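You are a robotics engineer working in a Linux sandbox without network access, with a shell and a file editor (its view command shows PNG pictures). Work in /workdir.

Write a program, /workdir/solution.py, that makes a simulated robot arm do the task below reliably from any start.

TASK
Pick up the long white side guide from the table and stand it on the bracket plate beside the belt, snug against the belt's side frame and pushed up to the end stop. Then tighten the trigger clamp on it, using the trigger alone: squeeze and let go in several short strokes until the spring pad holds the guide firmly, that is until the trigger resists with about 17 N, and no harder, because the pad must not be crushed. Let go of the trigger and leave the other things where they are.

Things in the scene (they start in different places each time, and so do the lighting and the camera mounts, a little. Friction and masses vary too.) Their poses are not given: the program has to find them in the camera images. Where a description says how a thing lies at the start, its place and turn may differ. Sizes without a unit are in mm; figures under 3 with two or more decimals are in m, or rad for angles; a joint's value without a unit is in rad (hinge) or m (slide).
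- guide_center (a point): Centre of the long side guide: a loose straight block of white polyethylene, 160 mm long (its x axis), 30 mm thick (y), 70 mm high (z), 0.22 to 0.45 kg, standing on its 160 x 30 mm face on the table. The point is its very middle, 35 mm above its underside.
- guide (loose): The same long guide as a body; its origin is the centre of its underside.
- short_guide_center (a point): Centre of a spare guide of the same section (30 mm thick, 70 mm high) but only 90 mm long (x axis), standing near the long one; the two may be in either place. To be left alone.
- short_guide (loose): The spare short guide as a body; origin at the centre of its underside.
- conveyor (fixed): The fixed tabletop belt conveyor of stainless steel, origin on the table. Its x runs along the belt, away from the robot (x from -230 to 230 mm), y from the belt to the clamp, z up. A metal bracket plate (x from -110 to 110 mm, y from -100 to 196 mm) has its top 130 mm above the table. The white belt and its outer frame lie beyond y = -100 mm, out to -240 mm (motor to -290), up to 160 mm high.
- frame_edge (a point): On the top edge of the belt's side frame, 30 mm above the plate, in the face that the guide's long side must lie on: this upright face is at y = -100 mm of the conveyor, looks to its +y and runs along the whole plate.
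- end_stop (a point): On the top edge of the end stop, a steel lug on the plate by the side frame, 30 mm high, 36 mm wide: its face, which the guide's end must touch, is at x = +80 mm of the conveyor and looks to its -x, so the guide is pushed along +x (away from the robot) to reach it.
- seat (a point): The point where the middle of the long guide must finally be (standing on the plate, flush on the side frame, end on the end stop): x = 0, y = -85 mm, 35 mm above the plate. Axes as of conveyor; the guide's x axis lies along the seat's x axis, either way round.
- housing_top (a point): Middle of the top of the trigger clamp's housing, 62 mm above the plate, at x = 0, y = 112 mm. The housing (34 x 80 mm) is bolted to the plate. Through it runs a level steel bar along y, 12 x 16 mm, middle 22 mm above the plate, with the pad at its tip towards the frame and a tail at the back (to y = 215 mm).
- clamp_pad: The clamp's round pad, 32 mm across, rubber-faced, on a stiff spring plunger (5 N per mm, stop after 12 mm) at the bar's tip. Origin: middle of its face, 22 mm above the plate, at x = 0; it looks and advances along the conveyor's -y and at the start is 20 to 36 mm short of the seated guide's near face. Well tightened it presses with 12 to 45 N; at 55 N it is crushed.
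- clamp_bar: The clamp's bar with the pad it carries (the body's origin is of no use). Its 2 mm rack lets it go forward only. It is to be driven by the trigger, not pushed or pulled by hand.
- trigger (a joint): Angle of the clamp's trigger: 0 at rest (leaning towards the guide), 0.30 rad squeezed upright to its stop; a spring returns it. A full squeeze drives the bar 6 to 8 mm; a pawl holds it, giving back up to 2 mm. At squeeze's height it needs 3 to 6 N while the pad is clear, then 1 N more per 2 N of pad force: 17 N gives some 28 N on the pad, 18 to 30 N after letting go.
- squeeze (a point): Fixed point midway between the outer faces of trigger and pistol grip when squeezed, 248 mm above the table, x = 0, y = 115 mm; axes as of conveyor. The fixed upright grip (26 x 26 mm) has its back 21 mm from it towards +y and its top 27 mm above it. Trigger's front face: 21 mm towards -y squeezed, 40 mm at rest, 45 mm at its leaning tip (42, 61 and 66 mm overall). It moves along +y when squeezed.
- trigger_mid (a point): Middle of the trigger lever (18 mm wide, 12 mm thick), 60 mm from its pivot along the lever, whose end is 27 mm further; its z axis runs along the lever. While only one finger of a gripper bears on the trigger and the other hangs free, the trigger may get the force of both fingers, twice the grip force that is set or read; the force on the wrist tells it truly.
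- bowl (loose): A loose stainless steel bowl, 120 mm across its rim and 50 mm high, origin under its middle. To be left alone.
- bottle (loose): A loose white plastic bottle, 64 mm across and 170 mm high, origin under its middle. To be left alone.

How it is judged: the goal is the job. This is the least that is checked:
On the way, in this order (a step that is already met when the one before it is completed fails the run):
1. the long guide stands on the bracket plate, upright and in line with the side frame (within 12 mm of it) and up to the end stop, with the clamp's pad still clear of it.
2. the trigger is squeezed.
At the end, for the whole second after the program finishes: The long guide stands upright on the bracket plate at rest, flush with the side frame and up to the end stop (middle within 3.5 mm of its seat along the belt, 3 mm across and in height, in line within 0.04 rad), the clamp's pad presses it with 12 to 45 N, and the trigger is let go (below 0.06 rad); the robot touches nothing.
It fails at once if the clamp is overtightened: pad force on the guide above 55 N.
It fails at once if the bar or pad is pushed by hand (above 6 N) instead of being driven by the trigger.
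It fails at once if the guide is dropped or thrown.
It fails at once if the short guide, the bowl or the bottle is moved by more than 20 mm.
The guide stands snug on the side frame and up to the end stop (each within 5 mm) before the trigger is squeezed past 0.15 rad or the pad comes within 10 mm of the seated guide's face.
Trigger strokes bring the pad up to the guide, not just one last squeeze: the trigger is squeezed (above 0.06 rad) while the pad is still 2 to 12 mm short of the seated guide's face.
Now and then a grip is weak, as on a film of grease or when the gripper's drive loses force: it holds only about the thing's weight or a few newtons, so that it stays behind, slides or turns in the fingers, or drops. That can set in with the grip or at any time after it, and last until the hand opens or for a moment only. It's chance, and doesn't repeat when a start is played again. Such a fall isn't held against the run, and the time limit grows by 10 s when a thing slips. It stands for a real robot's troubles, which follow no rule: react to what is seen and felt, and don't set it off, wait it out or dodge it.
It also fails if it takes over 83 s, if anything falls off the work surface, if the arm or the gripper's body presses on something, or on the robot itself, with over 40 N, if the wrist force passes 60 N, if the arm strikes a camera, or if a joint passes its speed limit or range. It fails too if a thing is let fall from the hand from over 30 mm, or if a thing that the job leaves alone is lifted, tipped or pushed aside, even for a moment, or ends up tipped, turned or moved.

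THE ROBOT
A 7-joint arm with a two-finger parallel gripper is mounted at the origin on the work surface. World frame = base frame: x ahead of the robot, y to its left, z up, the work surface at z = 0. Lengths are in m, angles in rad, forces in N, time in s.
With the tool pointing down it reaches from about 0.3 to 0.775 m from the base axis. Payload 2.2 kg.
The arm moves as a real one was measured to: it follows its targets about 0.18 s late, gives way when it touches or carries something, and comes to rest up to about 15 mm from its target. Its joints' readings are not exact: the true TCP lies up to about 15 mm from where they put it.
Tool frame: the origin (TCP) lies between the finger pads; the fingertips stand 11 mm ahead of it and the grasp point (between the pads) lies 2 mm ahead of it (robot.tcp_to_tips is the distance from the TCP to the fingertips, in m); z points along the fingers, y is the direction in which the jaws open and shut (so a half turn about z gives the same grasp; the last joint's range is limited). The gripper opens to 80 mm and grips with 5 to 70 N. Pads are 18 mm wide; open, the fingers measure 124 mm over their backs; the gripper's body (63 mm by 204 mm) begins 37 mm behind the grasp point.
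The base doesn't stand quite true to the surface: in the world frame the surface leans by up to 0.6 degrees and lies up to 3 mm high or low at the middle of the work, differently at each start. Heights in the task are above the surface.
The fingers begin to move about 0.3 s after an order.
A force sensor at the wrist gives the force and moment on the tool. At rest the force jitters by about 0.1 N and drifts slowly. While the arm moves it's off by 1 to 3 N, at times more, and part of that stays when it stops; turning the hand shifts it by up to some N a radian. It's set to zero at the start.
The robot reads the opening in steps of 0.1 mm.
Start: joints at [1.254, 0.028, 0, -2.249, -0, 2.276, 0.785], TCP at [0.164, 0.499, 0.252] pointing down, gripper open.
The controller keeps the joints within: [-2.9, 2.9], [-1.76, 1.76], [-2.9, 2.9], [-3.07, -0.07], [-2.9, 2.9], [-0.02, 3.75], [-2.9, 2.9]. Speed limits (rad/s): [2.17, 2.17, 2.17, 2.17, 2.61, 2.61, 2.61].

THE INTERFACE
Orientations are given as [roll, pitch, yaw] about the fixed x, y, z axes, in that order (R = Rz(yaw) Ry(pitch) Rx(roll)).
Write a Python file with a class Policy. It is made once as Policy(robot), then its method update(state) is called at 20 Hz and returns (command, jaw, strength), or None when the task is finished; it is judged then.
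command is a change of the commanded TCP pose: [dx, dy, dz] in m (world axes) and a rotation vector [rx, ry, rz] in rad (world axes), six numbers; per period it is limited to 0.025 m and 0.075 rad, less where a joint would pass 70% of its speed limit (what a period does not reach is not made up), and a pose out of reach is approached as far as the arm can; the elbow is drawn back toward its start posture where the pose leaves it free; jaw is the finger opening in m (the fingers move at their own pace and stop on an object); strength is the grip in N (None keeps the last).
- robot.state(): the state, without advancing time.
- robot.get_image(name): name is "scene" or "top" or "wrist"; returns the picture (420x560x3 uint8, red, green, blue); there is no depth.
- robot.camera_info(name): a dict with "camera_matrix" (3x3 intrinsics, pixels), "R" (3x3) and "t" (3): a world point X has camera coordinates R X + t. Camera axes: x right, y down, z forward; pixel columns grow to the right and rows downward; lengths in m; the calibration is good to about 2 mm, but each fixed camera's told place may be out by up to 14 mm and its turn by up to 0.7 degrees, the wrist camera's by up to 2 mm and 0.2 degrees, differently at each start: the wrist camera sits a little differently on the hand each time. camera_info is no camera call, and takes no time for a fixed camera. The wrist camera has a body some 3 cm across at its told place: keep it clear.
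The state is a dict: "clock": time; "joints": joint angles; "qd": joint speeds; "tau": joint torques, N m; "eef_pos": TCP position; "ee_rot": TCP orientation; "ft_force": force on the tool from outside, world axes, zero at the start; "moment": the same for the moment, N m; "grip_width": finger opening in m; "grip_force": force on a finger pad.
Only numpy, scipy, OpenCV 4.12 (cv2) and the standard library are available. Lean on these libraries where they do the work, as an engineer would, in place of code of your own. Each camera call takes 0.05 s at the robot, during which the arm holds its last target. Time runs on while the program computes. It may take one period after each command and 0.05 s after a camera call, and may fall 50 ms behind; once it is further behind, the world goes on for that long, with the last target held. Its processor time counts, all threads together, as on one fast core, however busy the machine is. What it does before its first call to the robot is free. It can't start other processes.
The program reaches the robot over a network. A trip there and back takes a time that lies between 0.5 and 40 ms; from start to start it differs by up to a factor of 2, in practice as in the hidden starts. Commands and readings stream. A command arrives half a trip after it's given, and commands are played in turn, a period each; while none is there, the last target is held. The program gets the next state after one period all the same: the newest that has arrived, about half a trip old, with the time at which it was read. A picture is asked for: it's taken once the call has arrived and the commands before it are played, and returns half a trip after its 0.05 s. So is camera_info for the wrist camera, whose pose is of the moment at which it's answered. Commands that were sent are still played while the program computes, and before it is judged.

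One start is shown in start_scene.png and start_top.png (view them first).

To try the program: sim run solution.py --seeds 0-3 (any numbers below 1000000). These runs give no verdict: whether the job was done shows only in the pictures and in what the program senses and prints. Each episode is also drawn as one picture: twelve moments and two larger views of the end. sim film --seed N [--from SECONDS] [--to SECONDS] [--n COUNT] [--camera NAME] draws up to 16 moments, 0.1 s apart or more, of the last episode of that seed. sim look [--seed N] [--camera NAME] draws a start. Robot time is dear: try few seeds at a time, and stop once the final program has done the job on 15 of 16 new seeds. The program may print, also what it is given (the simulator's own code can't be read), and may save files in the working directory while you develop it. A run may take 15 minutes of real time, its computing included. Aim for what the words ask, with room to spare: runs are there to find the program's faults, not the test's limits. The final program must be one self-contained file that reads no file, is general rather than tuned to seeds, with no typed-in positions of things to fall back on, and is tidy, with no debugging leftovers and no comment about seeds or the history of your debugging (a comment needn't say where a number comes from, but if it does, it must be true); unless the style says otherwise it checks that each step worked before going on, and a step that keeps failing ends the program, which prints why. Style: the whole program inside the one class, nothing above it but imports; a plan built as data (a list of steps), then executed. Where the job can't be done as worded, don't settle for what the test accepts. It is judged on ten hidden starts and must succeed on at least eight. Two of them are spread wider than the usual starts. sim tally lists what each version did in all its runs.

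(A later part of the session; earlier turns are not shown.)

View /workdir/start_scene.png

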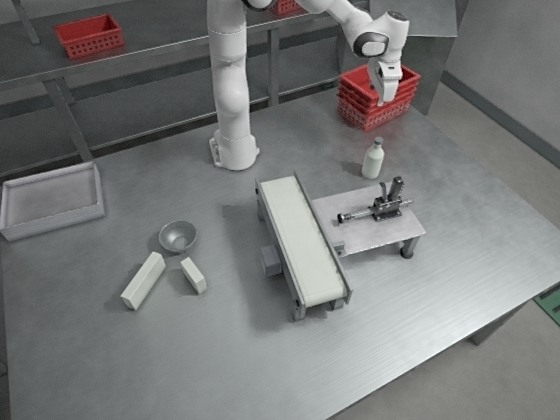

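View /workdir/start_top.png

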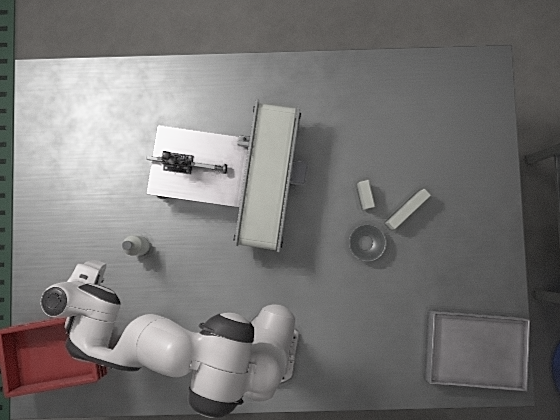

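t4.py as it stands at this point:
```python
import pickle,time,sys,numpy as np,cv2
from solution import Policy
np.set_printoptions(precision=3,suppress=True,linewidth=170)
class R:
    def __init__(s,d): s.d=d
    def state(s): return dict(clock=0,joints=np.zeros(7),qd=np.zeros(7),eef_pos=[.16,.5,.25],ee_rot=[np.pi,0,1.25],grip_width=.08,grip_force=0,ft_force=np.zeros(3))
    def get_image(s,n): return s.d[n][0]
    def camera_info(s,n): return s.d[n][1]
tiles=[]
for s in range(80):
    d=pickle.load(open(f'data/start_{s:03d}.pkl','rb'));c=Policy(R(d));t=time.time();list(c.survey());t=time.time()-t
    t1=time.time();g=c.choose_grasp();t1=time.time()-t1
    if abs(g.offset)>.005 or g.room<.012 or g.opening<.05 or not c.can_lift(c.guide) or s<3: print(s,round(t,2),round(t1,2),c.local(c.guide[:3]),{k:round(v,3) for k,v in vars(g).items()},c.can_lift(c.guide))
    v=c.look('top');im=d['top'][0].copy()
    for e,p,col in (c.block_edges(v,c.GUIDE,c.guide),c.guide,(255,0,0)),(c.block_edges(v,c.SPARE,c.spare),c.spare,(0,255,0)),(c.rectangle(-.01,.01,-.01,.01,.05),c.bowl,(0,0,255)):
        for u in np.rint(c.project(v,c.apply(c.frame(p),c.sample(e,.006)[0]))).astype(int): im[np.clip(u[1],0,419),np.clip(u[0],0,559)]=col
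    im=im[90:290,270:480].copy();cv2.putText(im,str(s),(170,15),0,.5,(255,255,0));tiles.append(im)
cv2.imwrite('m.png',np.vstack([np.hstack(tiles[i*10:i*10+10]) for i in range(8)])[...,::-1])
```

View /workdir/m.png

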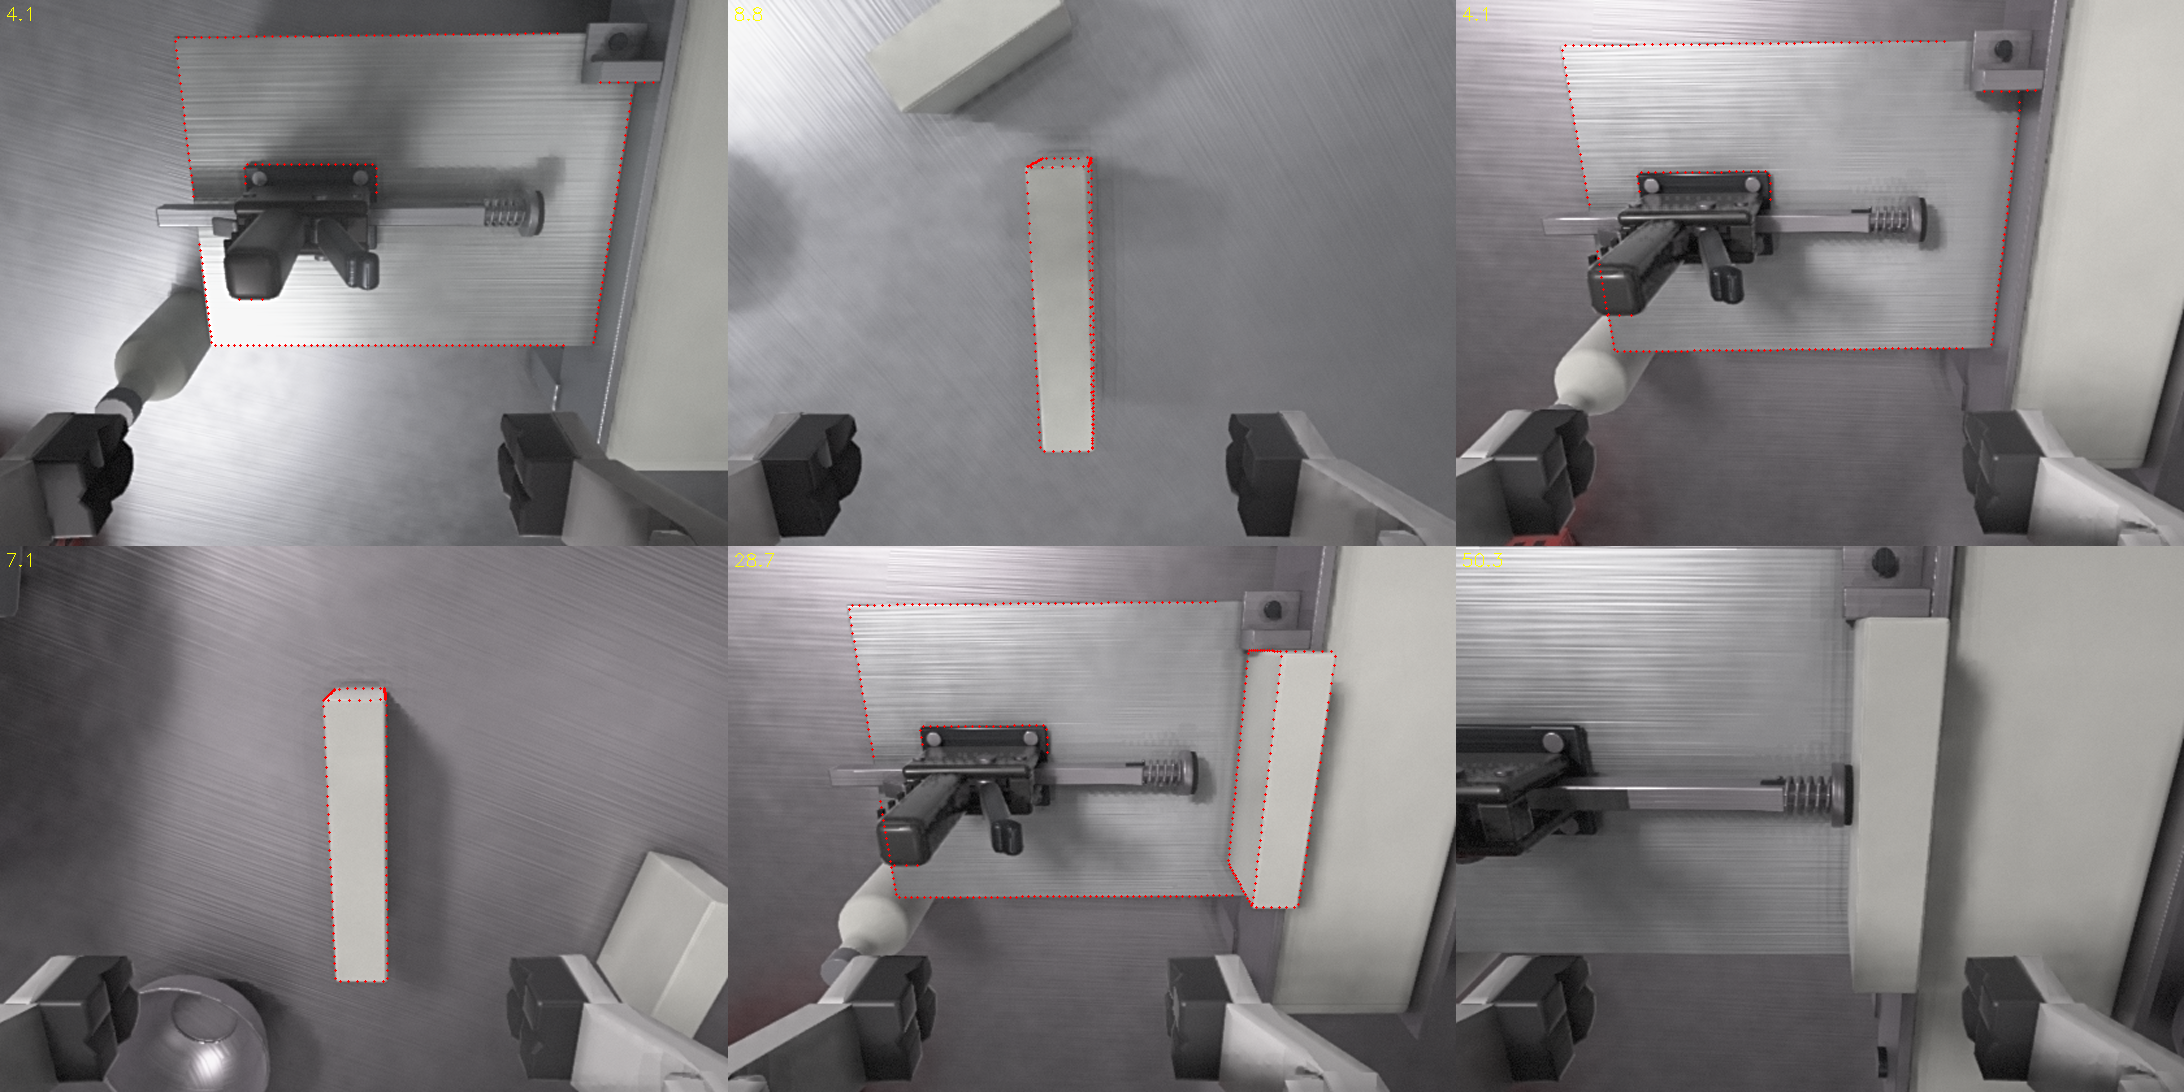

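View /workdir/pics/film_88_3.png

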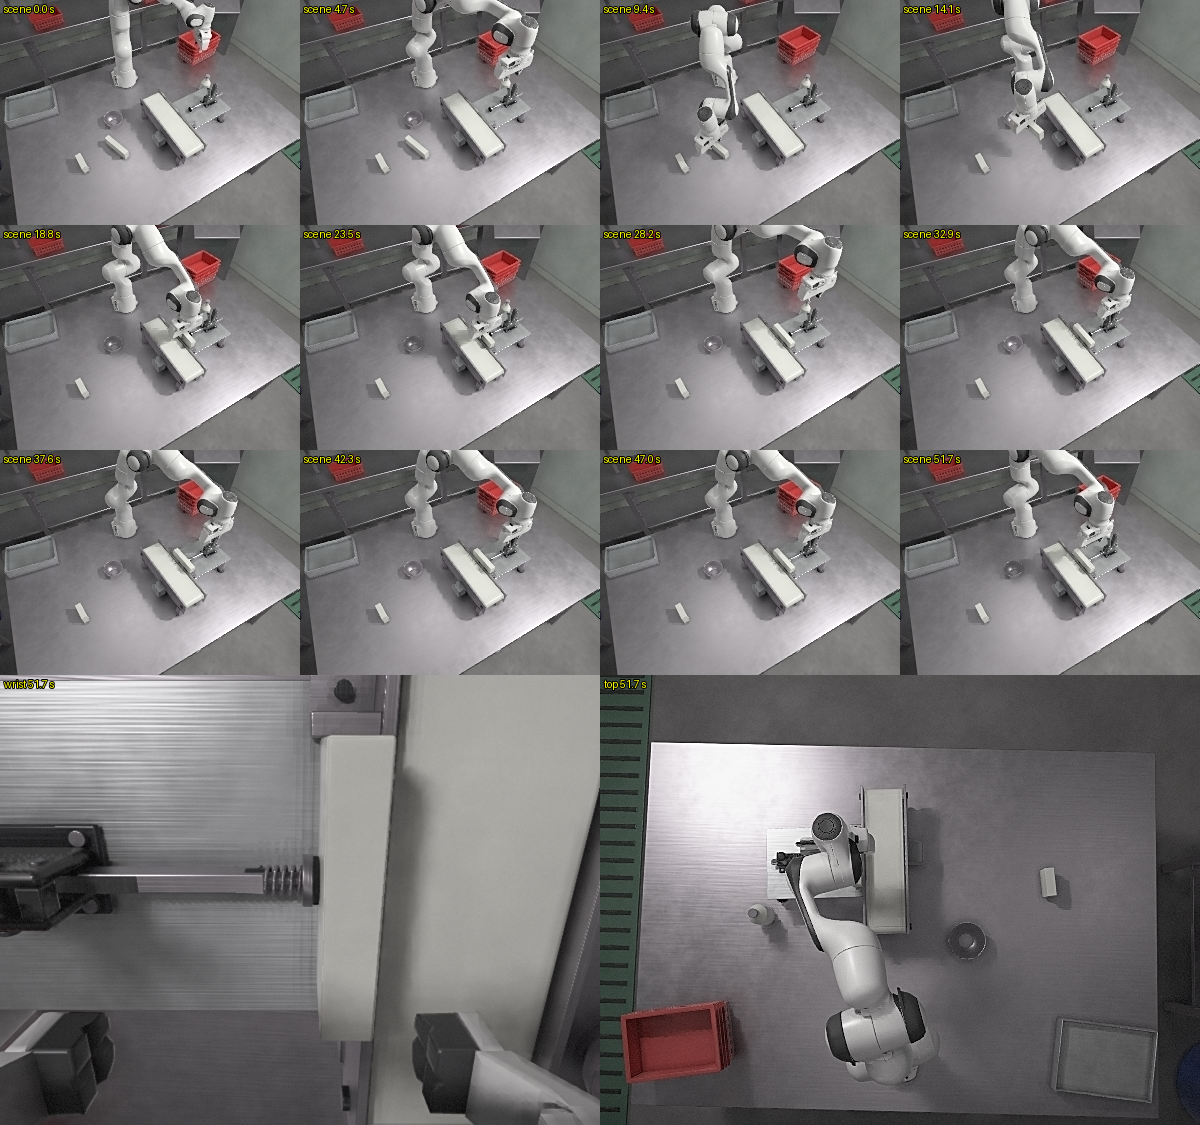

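```bash
cd /workdir; cat > t5.py <<'E'
exec(open('t4.py').read().split('tiles=[]')[0])
tiles=[]
for s in (11,15,23,73):
    d=pickle.load(open(f'data/start_{s:03d}.pkl','rb'));c=Policy(R(d));list(c.survey());row=[]
    outline = (c.rectangle(*c.PLATE, c.PLATE_Z)[1:]+ c.rectangle(-0.222, 0.222, -0.228, -0.112, c.BELT_Z)+ c.rectangle(-0.030, 0.030, 0.067, 0.157, c.PLATE_Z))
    for n in 'top','scene':
        v=c.look(n);p=c.search(v,outline,c.conveyor,.045,.001,.03,.015)[1];k=6
        m=c.project(v,c.apply(c.frame(p),[[.03,-.26,.1]]))[0].astype(int)
        im=cv2.resize(d[n][0][m[1]-45:m[1]+45,m[0]-45:m[0]+45],None,fx=k,fy=k,interpolation=cv2.INTER_CUBIC);im=(255*(im/255.)**.7).astype(np.uint8)
        e=c.rectangle(-.005,.065,-.29,-.24,.14)+c.rectangle(-.005,.065,-.29,-.24,.08)
        for u in c.project(v,c.apply(c.frame(p),c.sample(e,.004)[0])): cv2.circle(im,tuple(np.rint((u-m+45.5)*k).astype(int)),1,(255,0,0),-1)
        row.append(im)
    tiles.append(np.vstack(row))
cv2.imwrite('m.png',np.hstack(tiles)[...,::-1])
E
python3 t5.py
```

View /workdir/m.png

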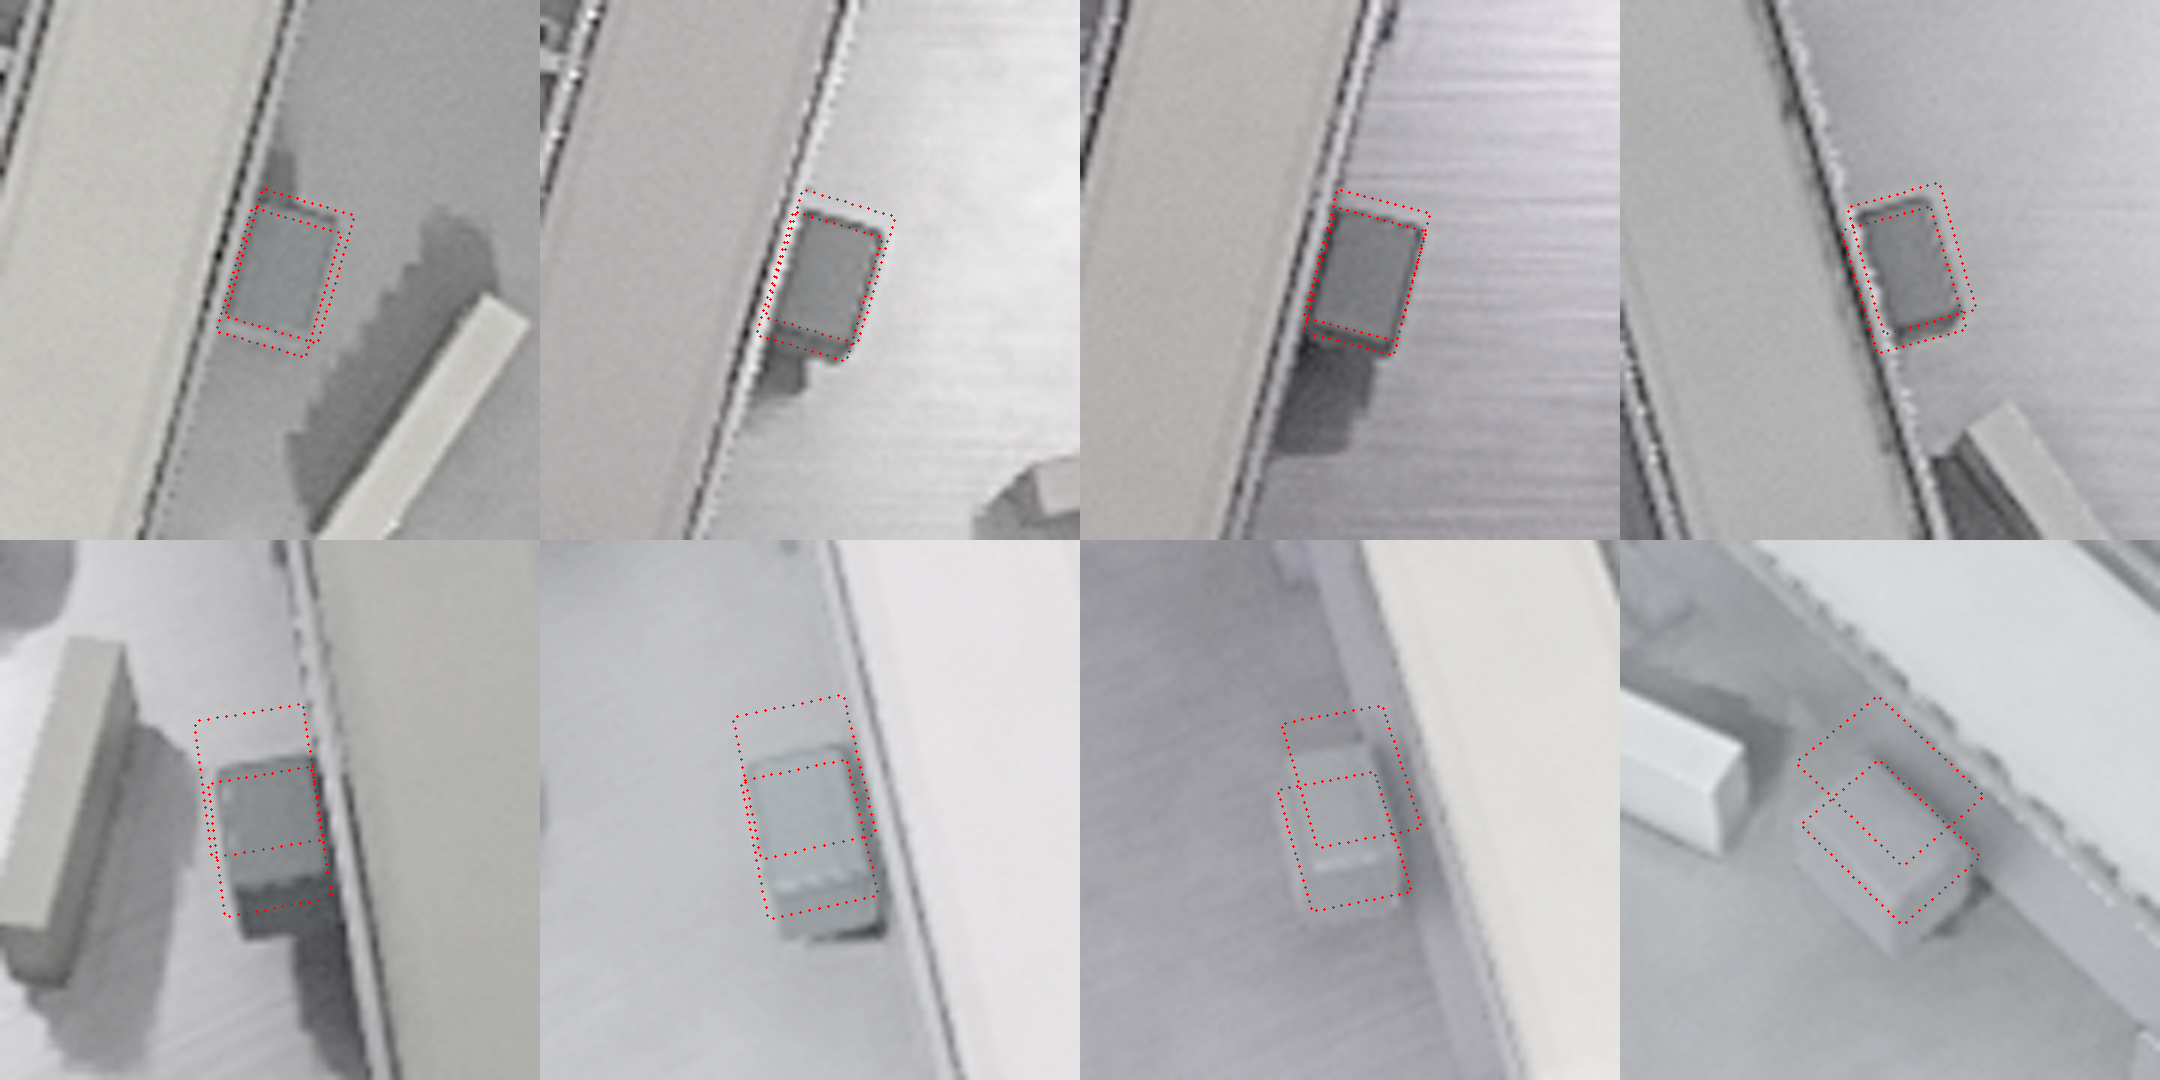

